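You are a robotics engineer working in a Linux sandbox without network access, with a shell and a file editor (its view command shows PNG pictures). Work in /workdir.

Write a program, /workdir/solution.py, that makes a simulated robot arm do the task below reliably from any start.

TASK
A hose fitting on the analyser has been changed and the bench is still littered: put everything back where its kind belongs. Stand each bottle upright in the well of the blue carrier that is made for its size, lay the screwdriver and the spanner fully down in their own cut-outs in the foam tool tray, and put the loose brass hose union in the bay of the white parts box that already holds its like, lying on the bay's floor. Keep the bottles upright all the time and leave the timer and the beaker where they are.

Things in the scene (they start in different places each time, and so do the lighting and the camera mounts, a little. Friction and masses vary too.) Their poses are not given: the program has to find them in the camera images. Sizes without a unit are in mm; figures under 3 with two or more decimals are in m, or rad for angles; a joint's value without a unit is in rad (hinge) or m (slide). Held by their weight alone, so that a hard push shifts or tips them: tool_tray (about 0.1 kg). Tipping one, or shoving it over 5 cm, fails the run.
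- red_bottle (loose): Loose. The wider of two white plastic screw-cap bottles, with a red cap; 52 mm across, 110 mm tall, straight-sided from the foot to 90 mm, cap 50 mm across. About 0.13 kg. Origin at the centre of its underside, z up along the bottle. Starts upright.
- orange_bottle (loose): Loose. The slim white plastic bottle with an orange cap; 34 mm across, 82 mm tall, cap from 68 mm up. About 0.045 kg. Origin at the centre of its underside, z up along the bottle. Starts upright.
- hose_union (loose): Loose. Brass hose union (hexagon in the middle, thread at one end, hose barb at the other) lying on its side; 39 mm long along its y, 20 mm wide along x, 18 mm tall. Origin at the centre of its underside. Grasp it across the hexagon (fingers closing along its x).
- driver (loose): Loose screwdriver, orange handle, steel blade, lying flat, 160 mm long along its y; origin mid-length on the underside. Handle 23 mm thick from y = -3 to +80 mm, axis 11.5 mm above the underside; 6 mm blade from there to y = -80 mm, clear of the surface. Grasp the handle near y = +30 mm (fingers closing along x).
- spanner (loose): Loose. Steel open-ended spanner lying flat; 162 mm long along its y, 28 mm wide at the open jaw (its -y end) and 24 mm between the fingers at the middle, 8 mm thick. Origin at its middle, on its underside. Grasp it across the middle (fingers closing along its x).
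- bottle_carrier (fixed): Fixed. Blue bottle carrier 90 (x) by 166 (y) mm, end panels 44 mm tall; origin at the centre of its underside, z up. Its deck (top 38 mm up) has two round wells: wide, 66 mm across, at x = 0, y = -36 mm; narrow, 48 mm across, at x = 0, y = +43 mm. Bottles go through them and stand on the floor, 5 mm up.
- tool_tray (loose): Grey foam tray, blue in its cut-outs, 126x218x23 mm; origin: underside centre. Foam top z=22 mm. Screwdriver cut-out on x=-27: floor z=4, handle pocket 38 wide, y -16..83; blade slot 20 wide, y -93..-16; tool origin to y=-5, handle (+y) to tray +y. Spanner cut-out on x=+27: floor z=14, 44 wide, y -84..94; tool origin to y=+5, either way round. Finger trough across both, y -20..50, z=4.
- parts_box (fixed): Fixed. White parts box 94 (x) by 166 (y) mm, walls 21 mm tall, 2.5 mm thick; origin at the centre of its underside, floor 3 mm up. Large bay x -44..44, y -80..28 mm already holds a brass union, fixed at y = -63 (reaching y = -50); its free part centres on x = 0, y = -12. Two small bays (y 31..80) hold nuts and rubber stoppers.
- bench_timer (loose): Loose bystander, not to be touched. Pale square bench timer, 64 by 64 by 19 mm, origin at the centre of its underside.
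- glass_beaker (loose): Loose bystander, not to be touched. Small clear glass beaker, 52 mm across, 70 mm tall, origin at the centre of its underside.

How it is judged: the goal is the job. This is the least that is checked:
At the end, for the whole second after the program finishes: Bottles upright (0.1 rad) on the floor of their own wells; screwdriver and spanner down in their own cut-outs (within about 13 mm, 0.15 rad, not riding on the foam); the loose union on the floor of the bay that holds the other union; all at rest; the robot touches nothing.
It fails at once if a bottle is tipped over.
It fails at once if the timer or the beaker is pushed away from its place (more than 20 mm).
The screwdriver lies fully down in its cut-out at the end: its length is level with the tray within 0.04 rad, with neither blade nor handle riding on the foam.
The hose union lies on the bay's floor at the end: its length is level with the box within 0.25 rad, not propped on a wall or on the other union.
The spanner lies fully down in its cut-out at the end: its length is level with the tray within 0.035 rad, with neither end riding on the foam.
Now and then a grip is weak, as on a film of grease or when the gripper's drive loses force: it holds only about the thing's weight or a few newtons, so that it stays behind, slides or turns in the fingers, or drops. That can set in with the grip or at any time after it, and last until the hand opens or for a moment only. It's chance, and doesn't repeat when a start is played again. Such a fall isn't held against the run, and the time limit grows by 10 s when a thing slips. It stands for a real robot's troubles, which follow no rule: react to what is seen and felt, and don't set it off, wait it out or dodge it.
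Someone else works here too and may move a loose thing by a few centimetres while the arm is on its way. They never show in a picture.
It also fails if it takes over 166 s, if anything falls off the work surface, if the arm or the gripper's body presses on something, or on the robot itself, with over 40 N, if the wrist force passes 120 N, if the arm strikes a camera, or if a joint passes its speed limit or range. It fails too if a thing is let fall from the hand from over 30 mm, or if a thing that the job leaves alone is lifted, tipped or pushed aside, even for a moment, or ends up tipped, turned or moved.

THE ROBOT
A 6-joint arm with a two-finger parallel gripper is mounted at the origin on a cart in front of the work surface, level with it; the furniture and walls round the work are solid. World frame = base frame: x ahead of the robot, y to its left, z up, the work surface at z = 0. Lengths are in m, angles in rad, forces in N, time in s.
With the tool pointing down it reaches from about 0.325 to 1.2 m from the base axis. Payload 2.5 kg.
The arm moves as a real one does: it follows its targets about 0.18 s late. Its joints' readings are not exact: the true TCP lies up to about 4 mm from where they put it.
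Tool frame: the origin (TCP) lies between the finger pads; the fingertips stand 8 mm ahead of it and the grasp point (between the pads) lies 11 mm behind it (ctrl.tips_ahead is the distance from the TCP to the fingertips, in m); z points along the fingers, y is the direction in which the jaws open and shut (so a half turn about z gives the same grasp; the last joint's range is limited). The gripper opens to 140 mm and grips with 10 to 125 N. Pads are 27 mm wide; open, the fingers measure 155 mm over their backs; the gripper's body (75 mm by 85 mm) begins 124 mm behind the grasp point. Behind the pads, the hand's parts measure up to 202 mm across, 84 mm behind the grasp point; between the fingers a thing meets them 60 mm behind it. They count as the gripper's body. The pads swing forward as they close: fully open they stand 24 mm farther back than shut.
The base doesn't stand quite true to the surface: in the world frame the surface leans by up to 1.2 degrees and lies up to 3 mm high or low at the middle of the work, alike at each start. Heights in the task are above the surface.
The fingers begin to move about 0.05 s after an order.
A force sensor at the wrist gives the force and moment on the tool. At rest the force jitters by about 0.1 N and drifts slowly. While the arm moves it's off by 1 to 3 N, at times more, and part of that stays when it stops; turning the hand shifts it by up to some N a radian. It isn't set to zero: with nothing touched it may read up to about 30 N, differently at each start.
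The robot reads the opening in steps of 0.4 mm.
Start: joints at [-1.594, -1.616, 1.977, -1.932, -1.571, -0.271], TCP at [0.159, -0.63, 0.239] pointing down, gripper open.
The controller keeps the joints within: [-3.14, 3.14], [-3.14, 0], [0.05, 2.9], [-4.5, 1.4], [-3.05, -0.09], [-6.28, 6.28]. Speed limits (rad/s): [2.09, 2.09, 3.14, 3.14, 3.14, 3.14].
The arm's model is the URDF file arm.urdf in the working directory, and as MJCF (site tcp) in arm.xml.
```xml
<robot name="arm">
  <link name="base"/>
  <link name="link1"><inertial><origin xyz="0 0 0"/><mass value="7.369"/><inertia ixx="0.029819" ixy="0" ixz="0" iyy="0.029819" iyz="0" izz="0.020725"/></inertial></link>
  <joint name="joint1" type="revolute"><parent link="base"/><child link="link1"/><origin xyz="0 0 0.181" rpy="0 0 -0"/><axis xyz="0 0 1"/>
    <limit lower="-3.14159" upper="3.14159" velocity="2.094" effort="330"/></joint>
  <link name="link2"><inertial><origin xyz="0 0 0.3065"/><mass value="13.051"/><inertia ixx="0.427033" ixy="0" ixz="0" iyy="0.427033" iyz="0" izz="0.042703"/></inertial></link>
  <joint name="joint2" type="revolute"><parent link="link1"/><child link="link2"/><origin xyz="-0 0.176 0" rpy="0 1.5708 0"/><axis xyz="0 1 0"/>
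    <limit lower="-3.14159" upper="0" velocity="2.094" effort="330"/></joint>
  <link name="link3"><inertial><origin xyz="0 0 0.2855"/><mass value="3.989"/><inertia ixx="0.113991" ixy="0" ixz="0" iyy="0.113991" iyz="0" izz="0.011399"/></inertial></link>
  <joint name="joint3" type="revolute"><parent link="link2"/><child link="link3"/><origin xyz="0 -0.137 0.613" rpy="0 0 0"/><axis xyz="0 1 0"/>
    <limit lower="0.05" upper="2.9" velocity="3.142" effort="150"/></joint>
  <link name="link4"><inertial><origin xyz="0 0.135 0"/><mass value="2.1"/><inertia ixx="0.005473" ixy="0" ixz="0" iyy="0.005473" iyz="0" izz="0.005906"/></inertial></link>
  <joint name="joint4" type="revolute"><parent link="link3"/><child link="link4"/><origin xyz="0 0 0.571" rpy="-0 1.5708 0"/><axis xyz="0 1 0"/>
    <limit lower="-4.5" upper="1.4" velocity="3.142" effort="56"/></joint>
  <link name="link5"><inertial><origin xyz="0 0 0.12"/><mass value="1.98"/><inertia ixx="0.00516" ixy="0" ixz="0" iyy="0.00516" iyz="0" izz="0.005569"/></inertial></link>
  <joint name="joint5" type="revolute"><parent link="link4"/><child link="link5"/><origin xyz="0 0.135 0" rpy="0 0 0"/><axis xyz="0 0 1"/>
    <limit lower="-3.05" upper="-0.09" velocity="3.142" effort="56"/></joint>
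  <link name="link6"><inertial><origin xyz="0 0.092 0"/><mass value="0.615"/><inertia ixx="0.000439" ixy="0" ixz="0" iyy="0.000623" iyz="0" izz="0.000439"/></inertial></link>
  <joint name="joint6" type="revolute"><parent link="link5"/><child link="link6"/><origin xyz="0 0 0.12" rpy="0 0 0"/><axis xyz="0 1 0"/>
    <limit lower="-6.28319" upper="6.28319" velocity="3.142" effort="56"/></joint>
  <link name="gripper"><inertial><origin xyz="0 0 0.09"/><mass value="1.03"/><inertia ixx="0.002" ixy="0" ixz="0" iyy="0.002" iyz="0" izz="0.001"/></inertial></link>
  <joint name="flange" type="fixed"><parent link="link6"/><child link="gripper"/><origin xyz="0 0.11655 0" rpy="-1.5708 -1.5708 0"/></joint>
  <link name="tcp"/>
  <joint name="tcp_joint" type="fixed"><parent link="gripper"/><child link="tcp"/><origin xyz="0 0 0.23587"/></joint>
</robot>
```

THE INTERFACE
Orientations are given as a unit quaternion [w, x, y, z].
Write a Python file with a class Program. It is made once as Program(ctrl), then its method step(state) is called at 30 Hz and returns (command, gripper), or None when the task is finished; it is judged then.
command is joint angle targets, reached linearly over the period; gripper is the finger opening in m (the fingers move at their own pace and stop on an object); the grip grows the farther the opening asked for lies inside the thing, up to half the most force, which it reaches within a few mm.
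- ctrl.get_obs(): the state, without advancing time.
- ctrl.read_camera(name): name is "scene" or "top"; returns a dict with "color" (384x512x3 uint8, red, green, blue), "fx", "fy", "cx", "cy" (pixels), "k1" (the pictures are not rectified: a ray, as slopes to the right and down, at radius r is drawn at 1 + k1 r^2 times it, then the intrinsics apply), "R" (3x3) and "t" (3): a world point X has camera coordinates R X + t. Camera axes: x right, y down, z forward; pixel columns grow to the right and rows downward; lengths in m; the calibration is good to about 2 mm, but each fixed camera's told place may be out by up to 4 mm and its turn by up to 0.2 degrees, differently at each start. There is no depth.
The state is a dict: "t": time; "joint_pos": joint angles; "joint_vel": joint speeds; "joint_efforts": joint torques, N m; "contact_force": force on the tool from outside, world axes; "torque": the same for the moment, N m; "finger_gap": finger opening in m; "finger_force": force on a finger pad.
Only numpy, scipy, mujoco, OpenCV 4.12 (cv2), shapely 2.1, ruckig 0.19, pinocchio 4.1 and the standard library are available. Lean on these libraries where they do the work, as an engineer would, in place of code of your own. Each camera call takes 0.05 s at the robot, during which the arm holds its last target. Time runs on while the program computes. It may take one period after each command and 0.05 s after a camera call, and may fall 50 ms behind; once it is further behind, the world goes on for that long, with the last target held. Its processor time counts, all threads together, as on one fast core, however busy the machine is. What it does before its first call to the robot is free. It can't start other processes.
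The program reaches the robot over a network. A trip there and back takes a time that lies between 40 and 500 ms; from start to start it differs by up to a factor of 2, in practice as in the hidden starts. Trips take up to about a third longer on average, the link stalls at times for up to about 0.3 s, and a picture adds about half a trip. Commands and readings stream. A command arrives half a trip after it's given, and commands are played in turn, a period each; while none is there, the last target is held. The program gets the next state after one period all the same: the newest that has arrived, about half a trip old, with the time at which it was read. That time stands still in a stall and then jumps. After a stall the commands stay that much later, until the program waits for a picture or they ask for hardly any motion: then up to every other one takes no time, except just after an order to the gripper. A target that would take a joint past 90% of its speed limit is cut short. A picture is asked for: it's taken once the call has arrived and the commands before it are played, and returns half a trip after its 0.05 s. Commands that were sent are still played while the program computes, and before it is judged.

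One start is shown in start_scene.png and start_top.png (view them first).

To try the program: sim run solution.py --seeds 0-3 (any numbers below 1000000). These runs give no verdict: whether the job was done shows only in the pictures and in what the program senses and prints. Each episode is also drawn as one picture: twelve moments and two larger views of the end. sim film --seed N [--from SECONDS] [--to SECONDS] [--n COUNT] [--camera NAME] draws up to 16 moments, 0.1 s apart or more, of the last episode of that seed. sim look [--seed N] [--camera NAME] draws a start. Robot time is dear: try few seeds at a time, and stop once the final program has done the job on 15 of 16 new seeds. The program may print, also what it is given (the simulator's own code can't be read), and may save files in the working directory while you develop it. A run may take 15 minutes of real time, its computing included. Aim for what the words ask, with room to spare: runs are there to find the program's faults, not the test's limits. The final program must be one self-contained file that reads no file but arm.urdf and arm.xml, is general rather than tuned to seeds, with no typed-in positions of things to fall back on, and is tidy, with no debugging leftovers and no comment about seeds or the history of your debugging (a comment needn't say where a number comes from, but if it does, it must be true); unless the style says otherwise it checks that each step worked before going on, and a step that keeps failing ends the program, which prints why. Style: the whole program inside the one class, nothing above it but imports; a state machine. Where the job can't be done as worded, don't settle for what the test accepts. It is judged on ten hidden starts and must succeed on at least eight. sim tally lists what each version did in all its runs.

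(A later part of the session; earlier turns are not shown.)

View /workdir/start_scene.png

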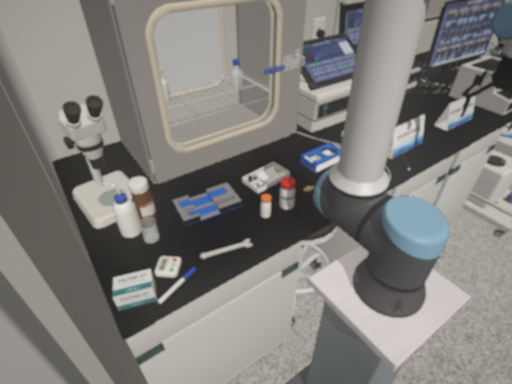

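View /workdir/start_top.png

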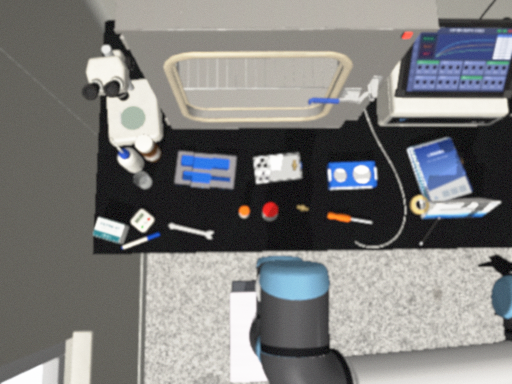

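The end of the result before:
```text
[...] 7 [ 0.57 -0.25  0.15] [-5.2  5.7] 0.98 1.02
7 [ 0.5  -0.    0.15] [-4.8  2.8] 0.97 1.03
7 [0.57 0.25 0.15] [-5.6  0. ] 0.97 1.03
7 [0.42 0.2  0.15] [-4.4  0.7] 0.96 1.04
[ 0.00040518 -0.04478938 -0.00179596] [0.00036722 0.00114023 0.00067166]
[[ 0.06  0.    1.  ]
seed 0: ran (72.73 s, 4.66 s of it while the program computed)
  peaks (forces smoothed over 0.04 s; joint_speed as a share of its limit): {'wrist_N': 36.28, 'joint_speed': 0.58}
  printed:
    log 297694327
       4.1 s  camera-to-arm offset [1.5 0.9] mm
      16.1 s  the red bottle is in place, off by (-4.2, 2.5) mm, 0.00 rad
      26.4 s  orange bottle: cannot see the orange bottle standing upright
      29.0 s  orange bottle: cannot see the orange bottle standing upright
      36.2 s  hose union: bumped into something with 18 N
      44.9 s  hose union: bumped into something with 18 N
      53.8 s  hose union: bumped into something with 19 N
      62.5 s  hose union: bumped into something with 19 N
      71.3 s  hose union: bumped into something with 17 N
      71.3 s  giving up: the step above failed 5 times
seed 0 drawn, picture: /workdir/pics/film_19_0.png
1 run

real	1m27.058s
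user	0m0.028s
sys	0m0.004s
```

```bash
cd /workdir; python3 an.py 297694327
```

View /workdir/a.png

View /workdir/pics/film_19_0.png

```text
   0.0 ('survey', None) dF 0.0 ff 0.0..0.0 gap 139.9 end [ 0.1598 -0.6335  0.2214  0.2478  0.015 ] zmax 0.221 ez 0.0 cpu 0.00
   0.0 ('calibrate', None) dF 4.0 ff 0.0..0.0 gap 139.9 end [0.4806 0.0084 0.18   0.0001 0.    ] zmax 0.221 ez 0.0 cpu 1.12
   4.1 ('choose', None) dF 0.0 ff 0.0..0.0 gap 139.9 end [0.4822 0.0095 0.18   0.0001 0.    ] zmax 0.180 ez 0.0 cpu 0.02
   4.3 ('approach', 'red bottle') dF 2.8 ff 0.0..0.0 gap 109.8 end [ 0.4171  0.0919  0.1284 -0.0003  0.5117] zmax 0.180 ez 0.0 cpu 0.00
   5.6 ('grasp', 'red bottle') dF 33.0 ff 0.0..61.8 gap 48.2 end [ 0.4172  0.1358  0.0505 -0.1487 -0.0001] zmax 0.128 ez 0.0 cpu 0.02
   8.3 ('carry', 'red bottle') dF 10.4 ff 61.6..61.9 gap 48.2 end [ 0.5649 -0.2587  0.1121 -0.1489  0.0001] zmax 0.112 ez 0.0 cpu 0.04
  10.9 ('lower', 'red bottle') dF 3.5 ff 61.9..61.9 gap 48.2 end [ 0.5719 -0.2782  0.0558 -0.1487  0.0001] zmax 0.112 ez 0.0 cpu 0.00
  14.0 ('release', 'red bottle') dF 5.8 ff 0.0..62.6 gap 82.0 end [ 0.5722 -0.2785  0.1248 -0.1487 -0.0002] zmax 0.125 ez 0.0 cpu 0.00
  15.1 ('verify', 'red bottle') dF 2.4 ff 0.0..0.0 gap 82.0 end [ 0.5719 -0.3207  0.133  -0.0029  0.245 ] zmax 0.139 ez 0.0 cpu 0.00
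  16.1 ('choose', 'red bottle') dF 0.0 ff 0.0..0.0 gap 82.0 end [ 0.5719 -0.3209  0.133  -0.002   0.2463] zmax 0.133 ez 0.0 cpu 0.01
  16.3 ('approach', 'orange bottle') dF 3.5 ff 0.0..0.0 gap 95.0 end [ 0.4203 -0.1571  0.1018 -0.0001  0.3507] zmax 0.134 ez 0.0 cpu 0.00
  17.8 ('grasp', 'orange bottle') dF 4.2 ff 0.0..61.0 gap 30.4 end [ 0.4206 -0.118   0.0433 -0.1487 -0.0005] zmax 0.101 ez 0.0 cpu 0.02
  20.1 ('carry', 'orange bottle') dF 7.2 ff 60.9..61.1 gap 30.4 end [ 0.5651 -0.191   0.1054 -0.1488  0.    ] zmax 0.106 ez 0.0 cpu 0.01
  21.6 ('lower', 'orange bottle') dF 9.2 ff 3.8..61.9 gap 30.4 end [ 0.584  -0.2004  0.0514 -0.1487 -0.0005] zmax 0.105 ez 0.0 cpu 0.00
  24.1 ('release', 'orange bottle') dF 11.6 ff 0.0..62.3 gap 63.8 end [ 0.5839 -0.2003  0.0959 -0.1487 -0.0001] zmax 0.096 ez 0.0 cpu 0.00
  25.1 ('verify', 'orange bottle') dF 2.4 ff 0.0..0.0 gap 63.8 end [ 0.5836 -0.2384  0.1329 -0.002   0.2948] zmax 0.133 ez 0.0 cpu 0.00
  26.4 ('recover', 'orange bottle') dF 0.4 ff 0.0..0.0 gap 64.9 end [ 0.5836 -0.2386  0.133  -0.      0.2983] zmax 0.133 ez 0.0 cpu 0.01
  27.1 ('inspect', 'orange bottle') dF 3.8 ff 0.0..0.0 gap 93.9 end [ 0.4403 -0.4597  0.1999 -0.0001  0.2501] zmax 0.200 ez 0.0 cpu 0.00
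  29.0 ('recover', 'orange bottle') dF 0.5 ff 0.0..0.0 gap 114.3 end [ 0.44 -0.46  0.2  -0.    0.25] zmax 0.200 ez 0.0 cpu 0.20
  29.8 ('choose', 'orange bottle') dF 0.0 ff 0.0..0.0 gap 122.1 end [ 0.44 -0.46  0.2   0.    0.25] zmax 0.200 ez 0.0 cpu 0.77
  30.7 ('approach', 'hose union') dF 3.4 ff 0.0..0.0 gap 54.9 end [ 0.4409 -0.0502  0.0372  0.0002  0.4218] zmax 0.200 ez 0.0 cpu 0.00
  32.4 ('grasp', 'hose union') dF 17.3 ff 0.0..7.8 gap 54.9 end [ 0.441  -0.0073 -0.0025  0.7777 -0.0001] zmax 0.037 ez 0.7 cpu 0.03
  36.2 ('recover', 'hose union') dF 27.1 ff 0.0..15.5 gap 69.0 end [ 0.4411 -0.0074  0.0251  0.7777 -0.0001] zmax 0.025 ez 0.7 cpu 0.00
  37.3 ('inspect', 'hose union') dF 4.5 ff 0.0..0.0 gap 69.0 end [ 0.44   -0.4596  0.1999  0.0008  0.2497] zmax 0.200 ez 0.7 cpu 0.00
  39.8 ('choose', 'hose union') dF 0.0 ff 0.0..0.0 gap 69.0 end [ 0.44   -0.4597  0.1999  0.0006  0.2498] zmax 0.200 ez 0.7 cpu 0.73
  40.6 ('approach', 'hose union') dF 3.6 ff 0.0..0.0 gap 54.9 end [ 0.4408 -0.0501  0.0372  0.0002  0.4219] zmax 0.200 ez 0.7 cpu 0.01
  42.3 ('grasp', 'hose union') dF 16.6 ff 0.0..7.3 gap 54.9 end [ 0.441  -0.0074 -0.0025  0.7779 -0.0001] zmax 0.037 ez 0.7 cpu 0.03
  44.9 ('recover', 'hose union') dF 25.4 ff 0.0..15.0 gap 69.0 end [ 0.4411 -0.0075  0.0251  0.7779 -0.0001] zmax 0.025 ez 0.7 cpu 0.00
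  46.0 ('inspect', 'hose union') dF 6.1 ff 0.0..0.0 gap 69.0 end [ 0.44   -0.4596  0.1999  0.0008  0.2497] zmax 0.200 ez 0.7 cpu 0.00
  48.5 ('choose', 'hose union') dF 0.0 ff 0.0..0.0 gap 69.0 end [ 0.44   -0.4597  0.1999  0.0006  0.2498] zmax 0.200 ez 0.7 cpu 0.80
  49.4 ('approach', 'hose union') dF 4.2 ff 0.0..0.0 gap 54.9 end [ 0.4409 -0.0502  0.0372  0.0001  0.4217] zmax 0.200 ez 0.7 cpu 0.00
  51.1 ('grasp', 'hose union') dF 15.3 ff 0.0..6.8 gap 54.9 end [ 0.441  -0.0074 -0.0025  0.7752 -0.0001] zmax 0.037 ez 0.7 cpu 0.03
  53.8 ('recover', 'hose union') dF 24.5 ff 0.0..14.5 gap 69.0 end [ 0.4411 -0.0075  0.0251  0.7751 -0.0001] zmax 0.025 ez 0.7 cpu 0.00
  54.8 ('inspect', 'hose union') dF 5.7 ff 0.0..0.0 gap 69.0 end [ 0.44   -0.4596  0.1999  0.0008  0.2497] zmax 0.200 ez 0.7 cpu 0.00
  57.3 ('choose', 'hose union') dF 0.0 ff 0.0..0.0 gap 69.0 end [ 0.44   -0.4597  0.1999  0.0006  0.2498] zmax 0.200 ez 0.7 cpu 0.78
  58.2 ('approach', 'hose union') dF 3.8 ff 0.0..0.0 gap 54.9 end [ 0.4408 -0.0501  0.0372  0.0002  0.4218] zmax 0.200 ez 0.7 cpu 0.00
  59.9 ('grasp', 'hose union') dF 15.0 ff 0.0..6.4 gap 54.9 end [ 0.441  -0.0074 -0.0025  0.7814 -0.0001] zmax 0.037 ez 0.7 cpu 0.03
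  62.5 ('recover', 'hose union') dF 24.3 ff 0.0..14.1 gap 69.0 end [ 0.4411 -0.0075  0.0251  0.7814 -0.0001] zmax 0.025 ez 0.7 cpu 0.00
  63.6 ('inspect', 'hose union') dF 5.3 ff 0.0..0.0 gap 69.0 end [ 0.44   -0.4596  0.1999  0.0008  0.2496] zmax 0.200 ez 0.7 cpu 0.00
  66.1 ('choose', 'hose union') dF 0.0 ff 0.0..0.0 gap 69.0 end [ 0.44   -0.4597  0.1999  0.0006  0.2498] zmax 0.200 ez 0.7 cpu 0.72
  66.9 ('approach', 'hose union') dF 3.4 ff 0.0..0.0 gap 54.9 end [ 0.4409 -0.0502  0.0372  0.0002  0.4218] zmax 0.200 ez 0.7 cpu 0.00
  68.6 ('grasp', 'hose union') dF 22.4 ff 0.0..10.0 gap 54.9 end [ 0.4409 -0.0074 -0.0025  0.7767 -0.0002] zmax 0.037 ez 0.8 cpu 0.03
  71.3 ('give_up', 'hose union') dF 0.0 ff 13.6..13.6 gap 54.9 end [ 0.441  -0.0074 -0.0025  0.7767 -0.0002] zmax -0.003 ez 0.8 cpu 0.00
  71.3 (None, 'hose union') dF 0.0 ff 17.7..17.7 gap 54.9 end [ 0.441  -0.0074 -0.0026  0.7767 -0.0003] zmax -0.003 ez 0.8 cpu 0.00
0.0 survey bottle carrier [ 0.5773 -0.2426 -0.1487] [0.93 1.   1.  ]; parts box [ 0.5818  0.2527 -0.1468] [0.9  0.99 1.  ]; tool tray [0.6065 0.02   0.0683] [0.88 0.96 1.  ]; red bottle [ 0.4166  0.1358 -0.0611] [0.91 1.06 1.  ]; orange bottle [ 0.4203 -0.1186 -0.0001] [0.95 1.05 1.  ]; hose union [ 0.4409 -0.0074  0.7739] [0.96 0.95 1.  ]; spanner [ 0.3944 -0.2862  0.1311] [0.97 1.01 1.  ]; screwdriver [0.4082 0.3159 0.0854] [0.95 1.   1.  ]
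4.1 calibrate wrist cap [0.4823 0.0096 0.0493] [0.92 1.03 1.  ]
5.6 approach red bottle [ 0.416   0.1358 -0.1395] [0.9  1.06 1.  ]; red bottle [ 0.4166  0.1359 -0.1262] [0.89 1.06 1.  ]
16.1 verify red bottle [ 0.5681 -0.2751 -0.0674] [0.89 0.94 1.  ]
17.8 approach orange bottle [ 0.4196 -0.117  -0.0557] [0.95 1.05 1.  ]; orange bottle [ 0.4203 -0.1178 -0.0553] [0.95 1.05 1.  ]
26.4 verify orange bottle None [0.79 0.84 1.  ]
29.0 inspect tool tray [0.6065 0.0201 0.0684] [0.89 0.96 1.  ]; red bottle [ 0.5682 -0.2752  0.4481] [0.88 0.94 1.  ]; orange bottle None [0.79 0.84 1.  ]
29.8 inspect tool tray [0.6065 0.0201 0.0682] [0.89 0.96 1.  ]; red bottle [ 0.5681 -0.2752  0.4088] [0.89 0.94 1.  ]; orange bottle [ 0.5803 -0.1989 -0.0026] [0.81 0.86 1.  ]; hose union [ 0.4405 -0.0071  0.7757] [0.97 0.96 1.  ]; hose union [ 0.4409 -0.0074  0.7757] [0.97 0.96 1.  ]; spanner [ 0.3929 -0.2824  0.131 ] [0.97 1.01 1.  ]; spanner [ 0.3944 -0.2862  0.131 ] [0.96 1.02 1.  ]; screwdriver [0.4077 0.3153 0.0851] [0.94 1.01 1.  ]; screwdriver [0.4082 0.3159 0.0851] [0.94 1.01 1.  ]
32.4 approach hose union [ 0.4405 -0.0071  0.7778] [0.97 0.97 1.  ]; hose union [ 0.4409 -0.0073  0.7777] [0.97 0.97 1.  ]
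39.8 inspect tool tray [0.6065 0.0201 0.0683] [0.89 0.96 1.  ]; red bottle [ 0.5683 -0.2752  0.4046] [0.89 0.94 1.  ]; orange bottle [ 0.5803 -0.1988  0.4822] [0.81 0.85 1.  ]; hose union [ 0.4405 -0.007   0.776 ] [0.96 0.96 1.  ]; hose union [ 0.4409 -0.0073  0.7762] [0.96 0.97 1.  ]; spanner [ 0.3929 -0.2824  0.1309] [0.97 1.01 1.  ]; spanner [ 0.3944 -0.2862  0.1308] [0.96 1.02 1.  ]; screwdriver [0.4077 0.3153 0.0851] [0.94 1.01 1.  ]; screwdriver [0.4082 0.3159 0.085 ] [0.94 1.01 1.  ]
42.3 approach hose union [ 0.4405 -0.0071  0.7779] [0.97 0.97 1.  ]; hose union [ 0.4409 -0.0073  0.7779] [0.97 0.98 1.  ]
48.5 inspect tool tray [0.6065 0.02   0.0683] [0.89 0.96 1.  ]; red bottle [ 0.5683 -0.2752  0.4044] [0.89 0.94 1.  ]; orange bottle [ 0.5803 -0.1989 -0.0393] [0.8  0.85 1.  ]; hose union [ 0.4405 -0.0071  0.7737] [0.97 0.96 1.  ]; hose union [ 0.4409 -0.0073  0.7738] [0.97 0.97 1.  ]; spanner [ 0.3929 -0.2824  0.1313] [0.97 1.01 1.  ]; spanner [ 0.3944 -0.2862  0.1312] [0.96 1.02 1.  ]; screwdriver [0.4077 0.3153 0.0852] [0.94 1.01 1.  ]; screwdriver [0.4082 0.3159 0.0852] [0.95 1.01 1.  ]
51.1 approach hose union [ 0.4405 -0.0071  0.7756] [0.97 0.97 1.  ]; hose union [ 0.4409 -0.0074  0.7752] [0.97 0.98 1.  ]
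57.3 inspect tool tray [0.6065 0.02   0.0683] [0.89 0.96 1.  ]; red bottle [ 0.5681 -0.2751  0.406 ] [0.89 0.94 1.  ]; orange bottle [ 0.5804 -0.1988  0.5946] [0.81 0.86 1.  ]; hose union [ 0.4405 -0.0071  0.7776] [0.97 0.96 1.  ]; hose union [ 0.4409 -0.0073  0.7784] [0.97 0.96 1.  ]; spanner [ 0.3929 -0.2825  0.1314] [0.97 1.01 1.  ]; spanner [ 0.3944 -0.2862  0.1313] [0.96 1.02 1.  ]; screwdriver [0.4077 0.3153 0.085 ] [0.94 1.01 1.  ]; screwdriver [0.4082 0.3159 0.085 ] [0.94 1.01 1.  ]
59.9 approach hose union [ 0.4405 -0.0071  0.781 ] [0.97 0.97 1.  ]; hose union [ 0.4409 -0.0073  0.7815] [0.97 0.98 1.  ]
66.1 inspect tool tray [0.6065 0.0201 0.0683] [0.89 0.96 1.  ]; red bottle [ 0.5683 -0.2751  0.4824] [0.89 0.94 1.  ]; orange bottle [ 0.5803 -0.1989  0.9677] [0.81 0.86 1.  ]; hose union [ 0.4405 -0.0071  0.7779] [0.97 0.96 1.  ]; hose union [ 0.4409 -0.0074  0.7788] [0.97 0.96 1.  ]; spanner [ 0.3929 -0.2824  0.1311] [0.97 1.01 1.  ]; spanner [ 0.3944 -0.2862  0.131 ] [0.96 1.02 1.  ]; screwdriver [0.4077 0.3153 0.0849] [0.94 1.01 1.  ]; screwdriver [0.4082 0.3159 0.0848] [0.94 1.01 1.  ]
68.6 approach hose union [ 0.4404 -0.0071  0.7768] [0.97 0.98 1.  ]; hose union [ 0.4409 -0.0073  0.7768] [0.97 0.98 1.  ]
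```

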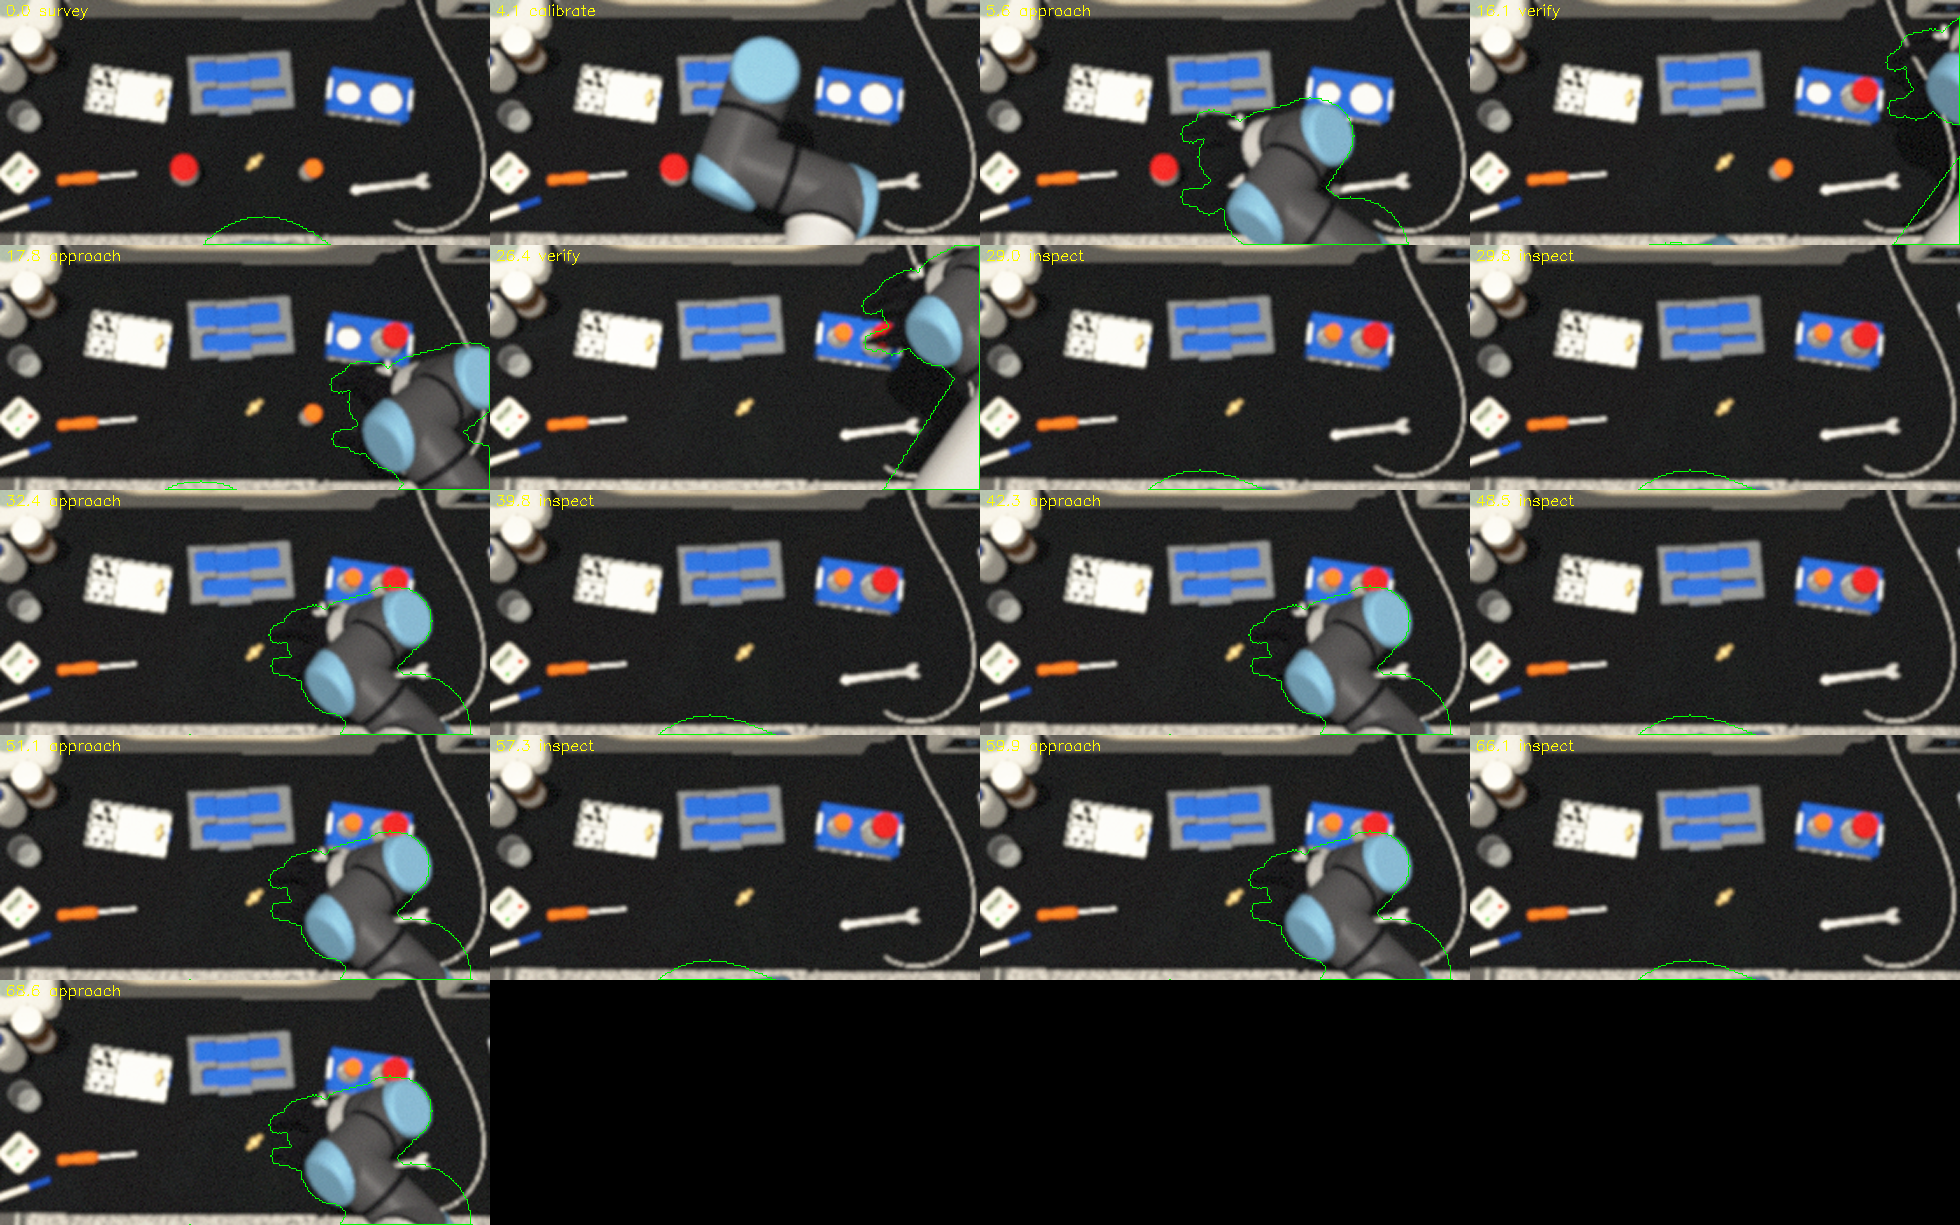

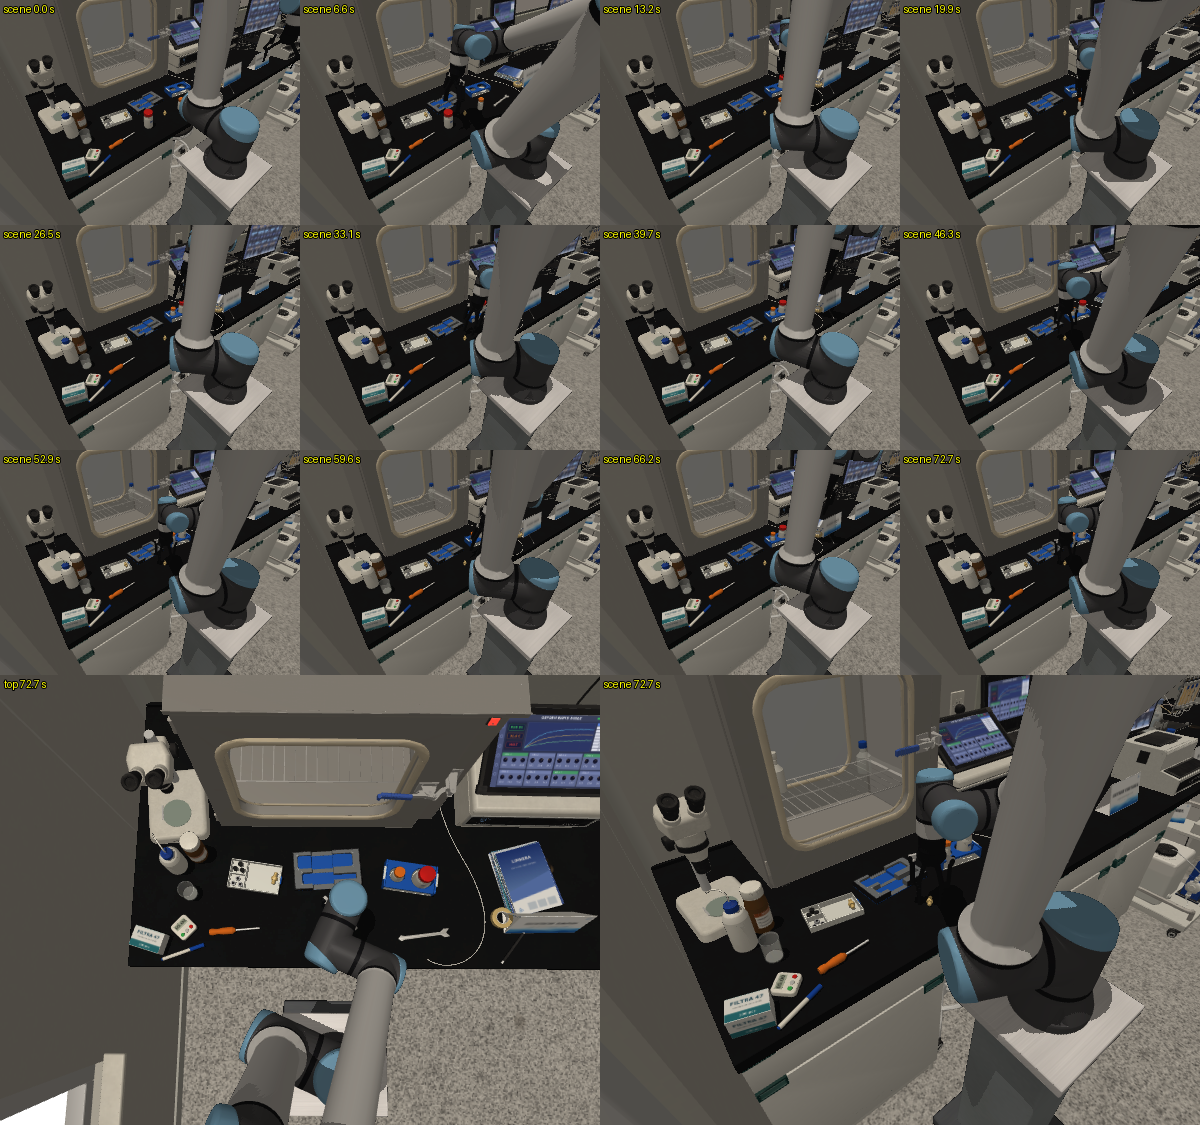

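```bash
cd /workdir; python3 an.py 297694327 7.3 8.9; echo;  python3 an.py 297694327 22.9 24.6; echo; python3 an.py 297694327 35.7 36.9
```

```text
7.31 grasp    [ 416.7  135.8   65.1 -148.5    0.5] cz 50.0 op 110.0 gap 109.8 ff 0.0 [ 4.6  4.5 -9.4] [ 0.23 -0.09  0.05]
7.34 grasp    [ 416.6  135.8   61.2 -148.6    0.4] cz 50.0 op 110.0 gap 109.8 ff 0.0 [ 5.3  3.9 -9.4] [ 0.23 -0.08  0.04]
7.38 grasp    [ 416.6  135.8   58.1 -148.7    0.3] cz 50.0 op 110.0 gap 109.8 ff 0.0 [ 4.8  4.6 -9.4] [ 0.21 -0.1   0.05]
7.41 grasp    [ 416.5  135.9   55.7 -148.7    0.2] cz 50.0 op 110.0 gap 109.8 ff 0.0 [ 4.   4.9 -9.3] [ 0.22 -0.08  0.05]
7.44 grasp    [ 416.4  135.9   53.9 -148.7    0.2] cz 50.0 op 110.0 gap 109.8 ff 0.0 [ 4.1  4.8 -9.7] [ 0.22 -0.08  0.06]
7.47 grasp    [ 416.4  135.9   52.6 -148.7    0.1] cz 50.0 op 110.0 gap 109.8 ff 0.0 [ 4.5  4.6 -9.2] [ 0.23 -0.1   0.06]
7.51 grasp    [ 416.4  135.9   51.8 -148.8    0.1] cz 50.0 op 110.0 gap 109.8 ff 0.0 [ 4.5  4.8 -8.9] [ 0.23 -0.1   0.07]
7.54 grasp    [ 416.5  135.9   51.2 -148.7    0.1] cz 50.0 op 110.0 gap 109.8 ff 0.0 [ 4.7  5.  -8.7] [ 0.23 -0.1   0.06]
7.58 grasp    [ 416.5  135.9   50.9 -148.7    0.1] cz 50.0 op 110.0 gap 109.8 ff 0.0 [ 4.8  4.8 -8.9] [ 0.23 -0.09  0.06]
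7.61 grasp    [ 416.5  135.9   50.6 -148.7    0. ] cz 50.0 op 110.0 gap 109.8 ff 0.0 [ 4.7  4.7 -8.8] [ 0.24 -0.1   0.05]
7.64 grasp    [ 416.5  135.9   50.4 -148.7    0. ] cz 50.0 op 110.0 gap 109.8 ff 0.0 [ 4.7  4.7 -8.7] [ 0.25 -0.11  0.07]
7.67 grasp    [ 416.5  135.9   50.3 -148.7    0. ] cz 50.0 op 110.0 gap 109.8 ff 0.0 [ 4.6  4.8 -8.6] [ 0.24 -0.11  0.07]
7.71 grasp    [ 416.6  135.9   50.2 -148.7    0. ] cz 50.0 op 110.0 gap 109.8 ff 0.0 [ 4.6  4.9 -8.6] [ 0.23 -0.08  0.06]
7.74 grasp    [ 416.6  135.9   50.1 -148.7    0. ] cz 50.0 op 40.0 gap 109.8 ff 0.0 [ 4.7  4.9 -8.6] [ 0.24 -0.09  0.06]
7.78 grasp    [ 416.6  135.9   50.1 -148.7    0. ] cz 50.0 op 40.0 gap 109.8 ff 0.0 [ 4.8  4.9 -8.6] [ 0.23 -0.1   0.07]
7.81 grasp    [ 416.6  135.9   50.1 -148.7    0. ] cz 50.0 op 40.0 gap 109.8 ff 0.0 [ 4.8  4.8 -8.7] [ 0.24 -0.12  0.07]
7.84 grasp    [ 416.6  135.9   50.  -148.7   -0. ] cz 50.0 op 40.0 gap 109.8 ff 0.0 [ 4.8  4.8 -8.5] [ 0.25 -0.1   0.07]
7.88 grasp    [ 416.6  135.9   50.  -148.7    0. ] cz 50.0 op 40.0 gap 106.1 ff 0.0 [ 4.9  4.9 -8.9] [ 0.24 -0.1   0.06]
7.91 grasp    [ 416.6  135.9   50.  -148.7    0. ] cz 50.0 op 40.0 gap 97.9 ff 0.0 [ 4.8  4.8 -8.8] [ 0.24 -0.1   0.06]
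7.94 grasp    [ 416.6  135.9   50.  -148.7   -0. ] cz 50.0 op 40.0 gap 89.8 ff 0.0 [ 4.8  4.9 -8.8] [ 0.23 -0.11  0.06]
7.97 grasp    [ 416.6  135.9   50.  -148.7   -0. ] cz 50.0 op 40.0 gap 81.2 ff 0.0 [ 4.7  4.8 -8.8] [ 0.24 -0.11  0.07]
8.01 grasp    [ 416.6  135.9   50.  -148.7    0. ] cz 50.0 op 40.0 gap 73.1 ff 0.0 [ 4.8  4.8 -8.7] [ 0.25 -0.11  0.06]
8.04 grasp    [ 416.6  135.9   50.  -148.7    0. ] cz 50.0 op 40.0 gap 64.9 ff 0.0 [ 4.8  4.9 -8.8] [ 0.25 -0.1   0.05]
8.07 grasp    [ 416.6  135.9   50.  -148.7    0. ] cz 50.0 op 40.0 gap 56.4 ff 0.0 [ 4.9  4.9 -8.7] [ 0.23 -0.11  0.05]
8.11 grasp    [ 416.7  135.8   50.1 -148.7   -0.1] cz 50.0 op 40.0 gap 49.0 ff 46.6 [-4.7  3.5 25.4] [-0.14  3.02 -0.01]
8.14 grasp    [ 417.2  135.8   50.5 -148.7   -0.1] cz 50.0 op 40.0 gap 48.2 ff 61.6 [ 4.   4.6 -3.1] [0.31 0.13 0.07]
8.18 grasp    [ 417.2  135.8   50.5 -148.7   -0.1] cz 50.0 op 40.0 gap 48.2 ff 61.8 [ 4.4  4.6 -1.5] [ 0.24 -0.09  0.06]
8.21 grasp    [ 417.2  135.8   50.5 -148.7   -0.1] cz 50.0 op 40.0 gap 48.2 ff 61.8 [ 4.3  4.6 -1.4] [ 0.25 -0.06  0.06]
8.24 grasp    [ 417.2  135.8   50.5 -148.7   -0.1] cz 50.0 op 40.0 gap 48.2 ff 61.8 [ 4.3  4.6 -1.4] [ 0.23 -0.07  0.06]
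8.28 carry    [ 417.2  135.8   50.5 -148.7   -0.1] cz 50.0 op 44.2 gap 48.2 ff 61.8 [ 4.4  4.6 -1.6] [ 0.25 -0.07  0.07]
8.31 carry    [ 417.2  135.8   50.5 -148.7   -0.1] cz 50.4 op 44.2 gap 48.2 ff 61.8 [ 4.3  4.6 -1.5] [ 0.25 -0.06  0.07]
8.34 carry    [ 417.2  135.8   50.5 -148.7   -0.1] cz 51.3 op 44.2 gap 48.2 ff 61.8 [ 4.3  4.6 -1.4] [ 0.24 -0.05  0.07]
8.38 carry    [ 417.2  135.8   50.5 -148.7   -0.1] cz 53.2 op 44.2 gap 48.2 ff 61.8 [ 4.4  4.6 -1.7] [ 0.25 -0.05  0.06]
8.41 carry    [ 417.2  135.8   50.5 -148.7   -0.1] cz 56.1 op 44.2 gap 48.2 ff 61.8 [ 4.3  4.5 -1.7] [ 0.23 -0.07  0.06]
8.44 carry    [ 417.2  135.8   50.5 -148.7   -0.1] cz 60.1 op 44.2 gap 48.2 ff 61.6 [ 5.   4.6 -3.5] [ 0.24 -0.37  0.06]
8.47 carry    [ 417.1  135.8   50.6 -148.7   -0.1] cz 65.2 op 44.2 gap 48.2 ff 61.6 [ 5.3  4.5 -6.7] [ 0.25 -0.39  0.07]
8.51 carry    [ 416.8  135.8   50.7 -148.7   -0. ] cz 71.0 op 44.2 gap 48.2 ff 61.9 [  4.6   5.1 -10.3] [ 0.23 -0.1   0.06]
8.54 carry    [ 416.5  135.9   51.2 -148.7    0. ] cz 77.3 op 44.2 gap 48.2 ff 61.9 [  4.5   4.7 -10.8] [ 0.24 -0.07  0.06]
8.57 carry    [ 416.4  135.9   52.2 -148.7    0. ] cz 83.7 op 44.2 gap 48.2 ff 61.9 [  4.4   4.3 -11.4] [ 0.24 -0.07  0.06]
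8.61 carry    [ 416.2  135.9   54.  -148.7    0.1] cz 90.1 op 44.2 gap 48.2 ff 61.9 [  4.3   3.5 -11.9] [ 0.22 -0.08  0.06]
8.64 carry    [ 416.2  135.9   56.7 -148.7    0.1] cz 96.0 op 44.2 gap 48.2 ff 61.9 [  4.1   3.2 -11.2] [ 0.24 -0.08  0.05]
8.68 carry    [ 416.2  135.9   60.1 -148.7    0.1] cz 101.2 op 44.2 gap 48.2 ff 61.9 [  4.6   3.8 -11.7] [ 0.22 -0.08  0.06]
8.71 carry    [ 416.3  135.9   64.2 -148.8    0.1] cz 105.4 op 44.2 gap 48.2 ff 61.9 [ 4.3  3.4 -9.9] [ 0.24 -0.09  0.05]
8.74 carry    [ 416.4  135.9   69.  -148.8    0.1] cz 108.5 op 44.2 gap 48.2 ff 61.9 [  5.3   4.5 -10.3] [ 0.23 -0.08  0.07]
8.78 carry    [ 416.5  135.9   74.3 -148.7    0.1] cz 110.5 op 44.2 gap 48.2 ff 61.9 [  6.2   4.3 -10.3] [ 0.22 -0.09  0.06]
8.81 carry    [ 416.6  135.9   79.8 -148.7    0.1] cz 111.5 op 44.2 gap 48.2 ff 61.9 [  4.7   4.7 -10.7] [ 0.24 -0.07  0.05]
8.84 carry    [ 416.8  135.8   85.3 -148.7    0. ] cz 111.9 op 44.2 gap 48.2 ff 61.9 [  3.7   4.8 -10.2] [ 0.26 -0.08  0.06]
8.88 carry    [ 417.   135.6   90.6 -148.7    0. ] cz 112.0 op 44.2 gap 48.2 ff 61.9 [  3.9   4.8 -10.3] [ 0.31 -0.07  0.05]

22.93 lower    [ 583.6 -200.1   81.5 -148.7    0. ] cz 71.2 op 26.4 gap 31.2 ff 45.3 [ 3.9  4.8 -8.2] [ 0.21 -0.07  0.06]
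22.96 lower    [ 583.6 -200.1   80.2 -148.7    0. ] cz 69.8 op 26.4 gap 32.3 ff 14.3 [ 3.8  4.5 -9.1] [ 0.22 -0.09  0.04]
22.99 lower    [ 583.6 -200.1   78.8 -148.7    0. ] cz 68.5 op 26.4 gap 33.0 ff 5.6 [ 3.6  4.4 -8.8] [ 0.21 -0.09  0.05]
23.02 lower    [ 583.6 -200.1   77.5 -148.7    0. ] cz 67.2 op 26.4 gap 33.0 ff 4.2 [ 3.6  4.3 -8.9] [ 0.21 -0.08  0.06]
23.06 lower    [ 583.6 -200.1   76.2 -148.7    0. ] cz 65.8 op 26.4 gap 33.0 ff 3.8 [ 3.7  3.8 -8.1] [ 0.21 -0.07  0.05]
23.09 lower    [ 583.6 -200.1   74.9 -148.7    0. ] cz 64.5 op 26.4 gap 30.4 ff 61.2 [ 4.   4.2 -8.7] [ 0.2  -0.09  0.05]
23.12 lower    [ 583.6 -200.1   73.5 -148.7    0.1] cz 63.2 op 26.4 gap 30.4 ff 61.1 [ 4.   4.6 -8.3] [ 0.22 -0.07  0.05]
23.16 lower    [ 583.6 -200.1   72.2 -148.7    0. ] cz 61.8 op 26.4 gap 30.4 ff 61.1 [ 3.9  4.9 -9. ] [ 0.22 -0.07  0.04]
23.19 lower    [ 583.6 -200.1   70.9 -148.7    0. ] cz 60.5 op 26.4 gap 30.4 ff 61.1 [ 3.2  4.8 -9.3] [ 0.25 -0.06  0.05]
23.23 lower    [ 583.6 -200.1   69.5 -148.7    0. ] cz 59.2 op 26.4 gap 30.4 ff 61.1 [ 3.5  5.  -8.5] [ 0.22 -0.06  0.05]
23.26 lower    [ 583.6 -200.1   68.2 -148.7    0. ] cz 57.8 op 26.4 gap 30.4 ff 61.1 [ 3.8  4.6 -8.4] [ 0.22 -0.07  0.07]
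23.29 lower    [ 583.6 -200.1   66.9 -148.7    0. ] cz 56.5 op 26.4 gap 30.4 ff 61.1 [ 4.3  4.8 -8.6] [ 0.23 -0.08  0.05]
23.32 lower    [ 583.6 -200.1   65.5 -148.7    0.1] cz 55.2 op 26.4 gap 30.4 ff 61.1 [ 4.4  4.7 -8.9] [ 0.22 -0.08  0.08]
23.36 lower    [ 583.6 -200.1   64.2 -148.7    0. ] cz 53.8 op 26.4 gap 30.4 ff 61.1 [ 4.4  4.7 -8.9] [ 0.23 -0.08  0.08]
23.39 lower    [ 583.6 -200.1   62.9 -148.7    0. ] cz 52.5 op 26.4 gap 30.4 ff 61.1 [ 4.2  4.6 -8.7] [ 0.22 -0.07  0.07]
23.43 lower    [ 583.6 -200.1   61.5 -148.7    0.1] cz 51.6 op 26.4 gap 30.4 ff 61.1 [ 4.3  4.7 -8.5] [ 0.23 -0.07  0.06]
23.46 lower    [ 583.6 -200.1   60.2 -148.7    0. ] cz 51.1 op 26.4 gap 30.4 ff 61.1 [ 4.3  4.5 -8.5] [ 0.23 -0.08  0.04]
23.49 lower    [ 583.6 -200.1   58.9 -148.7    0.1] cz 51.0 op 26.4 gap 30.4 ff 61.1 [ 4.3  5.3 -8.7] [ 0.22 -0.09  0.06]
23.52 lower    [ 583.6 -200.1   57.5 -148.7    0. ] cz 51.0 op 26.4 gap 30.4 ff 61.1 [ 4.6  4.9 -9.3] [ 0.22 -0.06  0.05]
23.56 lower    [ 583.6 -200.1   56.2 -148.7    0.1] cz 51.0 op 26.4 gap 30.4 ff 61.1 [ 5.2  4.5 -9. ] [ 0.22 -0.09  0.07]
23.59 lower    [ 583.6 -200.1   55.  -148.7    0.1] cz 51.0 op 26.4 gap 30.4 ff 61.1 [ 5.4  4.3 -8.9] [ 0.2  -0.1   0.06]
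23.62 lower    [ 583.6 -200.1   53.9 -148.7    0.1] cz 51.0 op 26.4 gap 30.4 ff 61.1 [ 4.6  4.2 -9.3] [ 0.21 -0.06  0.05]
23.66 lower    [ 583.5 -200.1   53.  -148.7    0.2] cz 51.0 op 26.4 gap 30.4 ff 61.1 [ 3.8  4.  -9.4] [ 0.2  -0.07  0.05]
23.69 lower    [ 583.5 -200.1   52.4 -148.7    0.2] cz 51.0 op 26.4 gap 30.4 ff 61.1 [ 3.2  4.  -8.7] [ 0.2  -0.08  0.06]
23.73 lower    [ 583.5 -200.1   51.9 -148.7    0.2] cz 51.0 op 26.4 gap 30.4 ff 61.1 [ 4.   4.2 -8.7] [ 0.21 -0.07  0.06]
23.76 lower    [ 583.5 -200.1   51.6 -148.7    0.2] cz 51.0 op 26.4 gap 30.4 ff 61.1 [ 4.2  4.4 -8.7] [ 0.23 -0.07  0.05]
23.79 lower    [ 583.6 -200.1   51.5 -148.7    0.1] cz 51.0 op 26.4 gap 30.4 ff 61.6 [ 3.1  4.9 -3.4] [0.38 0.36 0.06]
23.82 lower    [ 583.7 -200.2   51.5 -148.7   -0.1] cz 51.0 op 26.4 gap 30.4 ff 61.6 [ 3.4  4.9 -2.9] [0.45 0.34 0.05]
23.86 lower    [ 583.8 -200.2   51.4 -148.7   -0.2] cz 51.0 op 26.4 gap 30.4 ff 61.7 [ 3.1  5.  -2.6] [0.48 0.39 0.05]
23.89 lower    [ 583.8 -200.3   51.4 -148.7   -0.3] cz 50.8 op 26.4 gap 30.4 ff 61.7 [ 2.9  5.  -2.3] [0.48 0.42 0.06]
23.93 lower    [ 583.9 -200.3   51.4 -148.7   -0.4] cz 50.7 op 26.4 gap 30.4 ff 61.7 [ 2.9  5.  -2. ] [0.49 0.44 0.05]
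23.96 lower    [ 583.9 -200.3   51.4 -148.7   -0.4] cz 50.5 op 26.4 gap 30.4 ff 61.8 [ 3.   5.3 -1.9] [0.51 0.43 0.05]
23.99 lower    [ 583.9 -200.3   51.4 -148.7   -0.4] cz 50.4 op 26.4 gap 30.4 ff 61.8 [ 2.7  5.2 -1.8] [0.52 0.46 0.06]
24.02 lower    [ 583.9 -200.3   51.4 -148.7   -0.5] cz 50.4 op 26.4 gap 30.4 ff 61.8 [ 2.7  5.3 -1.4] [0.53 0.48 0.05]
24.06 lower    [ 584.  -200.4   51.4 -148.7   -0.5] cz 50.4 op 26.4 gap 30.4 ff 61.9 [ 2.4  5.3 -0.5] [0.55 0.55 0.06]
24.09 release  [ 584.  -200.4   51.4 -148.7   -0.6] cz 51.4 op 64.0 gap 30.4 ff 62.0 [2.3 5.4 1. ] [0.58 0.64 0.06]
24.12 release  [ 584.1 -200.4   51.3 -148.7   -0.6] cz 51.4 op 64.0 gap 30.4 ff 62.2 [2.  5.5 2.3] [0.66 0.77 0.05]
24.16 release  [ 584.1 -200.5   51.3 -148.7   -0.8] cz 51.4 op 64.0 gap 30.4 ff 62.3 [1.9 5.7 3.7] [0.67 0.79 0.05]
24.19 release  [ 584.2 -200.5   51.3 -148.7   -0.8] cz 51.4 op 64.0 gap 30.4 ff 62.3 [1.9 5.6 4.3] [0.69 0.82 0.07]
24.23 release  [ 584.1 -200.5   51.2 -148.7   -0.7] cz 51.4 op 64.0 gap 34.5 ff 0.0 [ 4.9  4.  -8.8] [ 0.19 -0.08  0.05]
24.26 release  [ 583.8 -200.3   51.  -148.7   -0.3] cz 51.4 op 64.0 gap 42.3 ff 0.0 [ 4.8  4.5 -8.8] [ 0.26 -0.06  0.07]
24.29 release  [ 583.7 -200.2   51.  -148.7   -0.1] cz 51.4 op 64.0 gap 50.5 ff 0.0 [ 4.6  4.3 -8.6] [ 0.22 -0.08  0.06]
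24.32 release  [ 583.6 -200.1   51.1 -148.7   -0. ] cz 51.4 op 64.0 gap 59.0 ff 0.0 [ 4.5  4.2 -8.1] [ 0.2  -0.07  0.06]
24.36 release  [ 583.6 -200.1   51.1 -148.7   -0. ] cz 51.4 op 64.0 gap 63.4 ff 0.0 [ 4.5  4.2 -8.4] [ 0.21 -0.11  0.05]
24.39 release  [ 583.6 -200.1   51.2 -148.7   -0. ] cz 51.8 op 64.0 gap 63.8 ff 0.0 [ 4.5  4.2 -8.3] [ 0.22 -0.1   0.05]
24.43 release  [ 583.6 -200.1   51.3 -148.7   -0. ] cz 52.7 op 64.0 gap 63.8 ff 0.0 [ 4.6  4.1 -8.1] [ 0.21 -0.08  0.05]
24.46 release  [ 583.6 -200.1   51.3 -148.7   -0. ] cz 54.5 op 64.0 gap 63.8 ff 0.0 [ 4.4  4.  -8.4] [ 0.21 -0.09  0.06]
24.49 release  [ 583.6 -200.1   51.3 -148.7   -0. ] cz 57.4 op 64.0 gap 63.8 ff 0.0 [ 4.5  4.1 -8.4] [ 0.21 -0.09  0.07]
24.52 release  [ 583.6 -200.1   51.4 -148.7   -0. ] cz 61.3 op 64.0 gap 63.8 ff 0.0 [ 4.4  4.1 -8.3] [ 0.22 -0.09  0.05]
24.56 release  [ 583.6 -200.1   51.5 -148.7    0. ] cz 65.8 op 64.0 gap 63.8 ff 0.0 [ 4.4  4.4 -8.4] [ 0.23 -0.09  0.07]
24.59 release  [ 583.5 -200.1   51.8 -148.7    0.1] cz 70.7 op 64.0 gap 63.8 ff 0.0 [ 4.6  4.5 -8.3] [ 0.23 -0.1   0.06]

35.72 grasp    [440.9  -7.3  -1.5 777.7   0. ] cz -2.5 op 55.0 gap 54.9 ff 0.0 [ 0.1  4.9 -8.4] [0.17 0.06 0.03]
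35.75 grasp    [440.9  -7.3  -1.6 777.7  -0. ] cz -2.6 op 55.0 gap 54.9 ff 0.0 [ 0.1  4.8 -8.5] [0.15 0.06 0.04]
35.78 grasp    [440.9  -7.3  -1.8 777.7  -0. ] cz -2.8 op 55.0 gap 54.9 ff 0.0 [ 0.2  4.7 -8.4] [0.16 0.06 0.04]
35.82 grasp    [440.9  -7.3  -1.9 777.7   0. ] cz -2.9 op 55.0 gap 54.9 ff 0.0 [-0.2  4.8 -8.4] [0.16 0.07 0.04]
35.85 grasp    [440.9  -7.3  -2.  777.7   0. ] cz -3.0 op 55.0 gap 54.9 ff 0.0 [-0.3  4.8 -8.3] [0.16 0.06 0.04]
35.88 grasp    [440.9  -7.3  -2.2 777.7   0. ] cz -3.2 op 55.0 gap 54.9 ff 0.0 [-0.3  4.6 -8.2] [0.17 0.06 0.03]
35.92 grasp    [440.9  -7.3  -2.3 777.7  -0. ] cz -3.3 op 55.0 gap 54.9 ff 0.0 [-0.2  4.7 -8.1] [0.15 0.08 0.03]
35.95 grasp    [440.9  -7.3  -2.4 777.7   0. ] cz -3.4 op 55.0 gap 54.9 ff 0.0 [-0.1  4.9 -8. ] [0.17 0.07 0.04]
35.98 grasp    [440.9  -7.3  -2.5 777.7  -0. ] cz -3.5 op 55.0 gap 54.9 ff 0.0 [ 0.1  4.7 -8. ] [0.18 0.06 0.04]
36.02 grasp    [440.9  -7.3  -2.7 777.7   0. ] cz -3.7 op 55.0 gap 54.9 ff 0.0 [-0.1  4.6 -7.9] [0.17 0.05 0.04]
36.05 grasp    [440.9  -7.3  -2.8 777.7  -0. ] cz -3.8 op 55.0 gap 54.9 ff 0.0 [ 0.1  4.7 -7.8] [0.17 0.04 0.05]
36.08 grasp    [440.9  -7.3  -2.9 777.7   0. ] cz -3.9 op 55.0 gap 54.9 ff 0.0 [ 0.1  4.9 -7.8] [0.18 0.05 0.04]
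36.12 grasp    [440.9  -7.3  -3.1 777.7   0. ] cz -4.1 op 55.0 gap 54.9 ff 0.0 [ 0.1  4.7 -7.9] [0.16 0.07 0.04]
36.15 grasp    [440.9  -7.3  -2.4 777.7  -0. ] cz -2.4 op 55.0 gap 54.9 ff 3.2 [-2.3  6.  -1.4] [ 0.39  0.97 -0.05]
36.18 grasp    [441.   -7.3  -2.5 777.7  -0.1] cz -2.0 op 55.0 gap 54.9 ff 7.8 [-6.1  8.2  7.5] [ 0.94  2.61 -0.19]
36.22 recover  [441.   -7.4  -2.5 777.7  -0.2] cz -0.5 op 55.0 gap 54.9 ff 11.5 [-9.3  9.9 14.9] [ 1.37  3.9  -0.32]
36.25 recover  [441.   -7.4  -2.6 777.7  -0.3] cz -0.5 op 55.0 gap 54.9 ff 15.3 [-12.6  11.8  22.4] [ 1.81  5.26 -0.4 ]
36.28 recover  [441.1  -7.4  -2.6 777.7  -0.3] cz -0.5 op 55.0 gap 54.9 ff 15.5 [-13.3  12.1  22.7] [ 1.94  5.49 -0.4 ]
36.32 recover  [441.   -7.4  -2.5 777.7  -0.3] cz -0.5 op 55.0 gap 54.9 ff 10.0 [-8.9  9.9 11.9] [ 1.44  3.73 -0.31]
36.35 recover  [440.9  -7.3  -2.4 777.7  -0.1] cz -0.5 op 55.0 gap 54.9 ff 1.1 [-1.9  5.7 -6.3] [ 0.49  0.72 -0.04]
36.38 recover  [440.9  -7.3  -2.1 777.8  -0.1] cz -0.5 op 55.0 gap 54.9 ff 0.0 [-0.1  4.8 -8.5] [0.17 0.05 0.04]
36.42 recover  [441.   -7.3  -1.7 777.7  -0.1] cz -0.5 op 55.0 gap 54.9 ff 0.0 [-0.2  5.2 -8.4] [0.18 0.04 0.03]
36.45 recover  [441.   -7.3  -1.4 777.7  -0.1] cz -0.5 op 55.0 gap 54.9 ff 0.0 [-0.1  4.8 -8.4] [0.17 0.07 0.04]
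36.48 recover  [441.   -7.3  -1.2 777.7  -0.2] cz -0.5 op 55.0 gap 54.9 ff 0.0 [ 0.3  5.  -8.3] [0.16 0.07 0.04]
36.52 recover  [441.   -7.3  -1.  777.7  -0.2] cz -0.5 op 68.9 gap 54.9 ff 0.0 [ 0.4  4.9 -8.5] [0.18 0.06 0.04]
36.55 recover  [441.   -7.4  -0.8 777.7  -0.2] cz -0.5 op 68.9 gap 54.9 ff 0.0 [ 0.4  5.  -8.3] [0.18 0.06 0.05]
36.58 recover  [441.1  -7.4  -0.7 777.7  -0.2] cz -0.5 op 68.9 gap 54.9 ff 0.0 [ 0.2  5.1 -8.2] [0.17 0.06 0.05]
36.62 recover  [441.   -7.4  -0.7 777.7  -0.2] cz -0.5 op 68.9 gap 54.9 ff 0.0 [-0.1  5.2 -8.3] [0.17 0.07 0.06]
36.65 recover  [441.   -7.4  -0.6 777.7  -0.2] cz -0.5 op 68.9 gap 59.0 ff 0.0 [-0.   5.  -8.4] [0.18 0.06 0.03]
36.68 recover  [441.   -7.4  -0.6 777.7  -0.2] cz -0.5 op 68.9 gap 66.8 ff 0.0 [-0.1  5.1 -8.3] [0.19 0.07 0.05]
36.72 recover  [441.   -7.4  -0.6 777.7  -0.2] cz -0.5 op 68.9 gap 68.6 ff 0.0 [-0.1  5.1 -8.3] [0.17 0.07 0.05]
36.75 recover  [441.   -7.4  -0.6 777.7  -0.2] cz -0.1 op 68.9 gap 69.0 ff 0.0 [-0.1  5.  -8.4] [0.18 0.06 0.04]
36.78 recover  [441.   -7.4  -0.5 777.7  -0.2] cz 0.8 op 68.9 gap 69.0 ff 0.0 [-0.1  5.  -8.4] [0.17 0.06 0.06]
36.82 recover  [441.   -7.4  -0.5 777.7  -0.2] cz 2.6 op 68.9 gap 69.0 ff 0.0 [ 0.1  5.  -8.4] [0.17 0.05 0.05]
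36.85 recover  [441.   -7.4  -0.5 777.7  -0.2] cz 5.5 op 68.9 gap 69.0 ff 0.0 [-0.1  5.1 -8.2] [0.18 0.06 0.04]
36.88 recover  [441.   -7.4  -0.5 777.7  -0.2] cz 9.4 op 68.9 gap 69.0 ff 0.0 [-0.   5.2 -8.4] [0.17 0.08 0.04]
```

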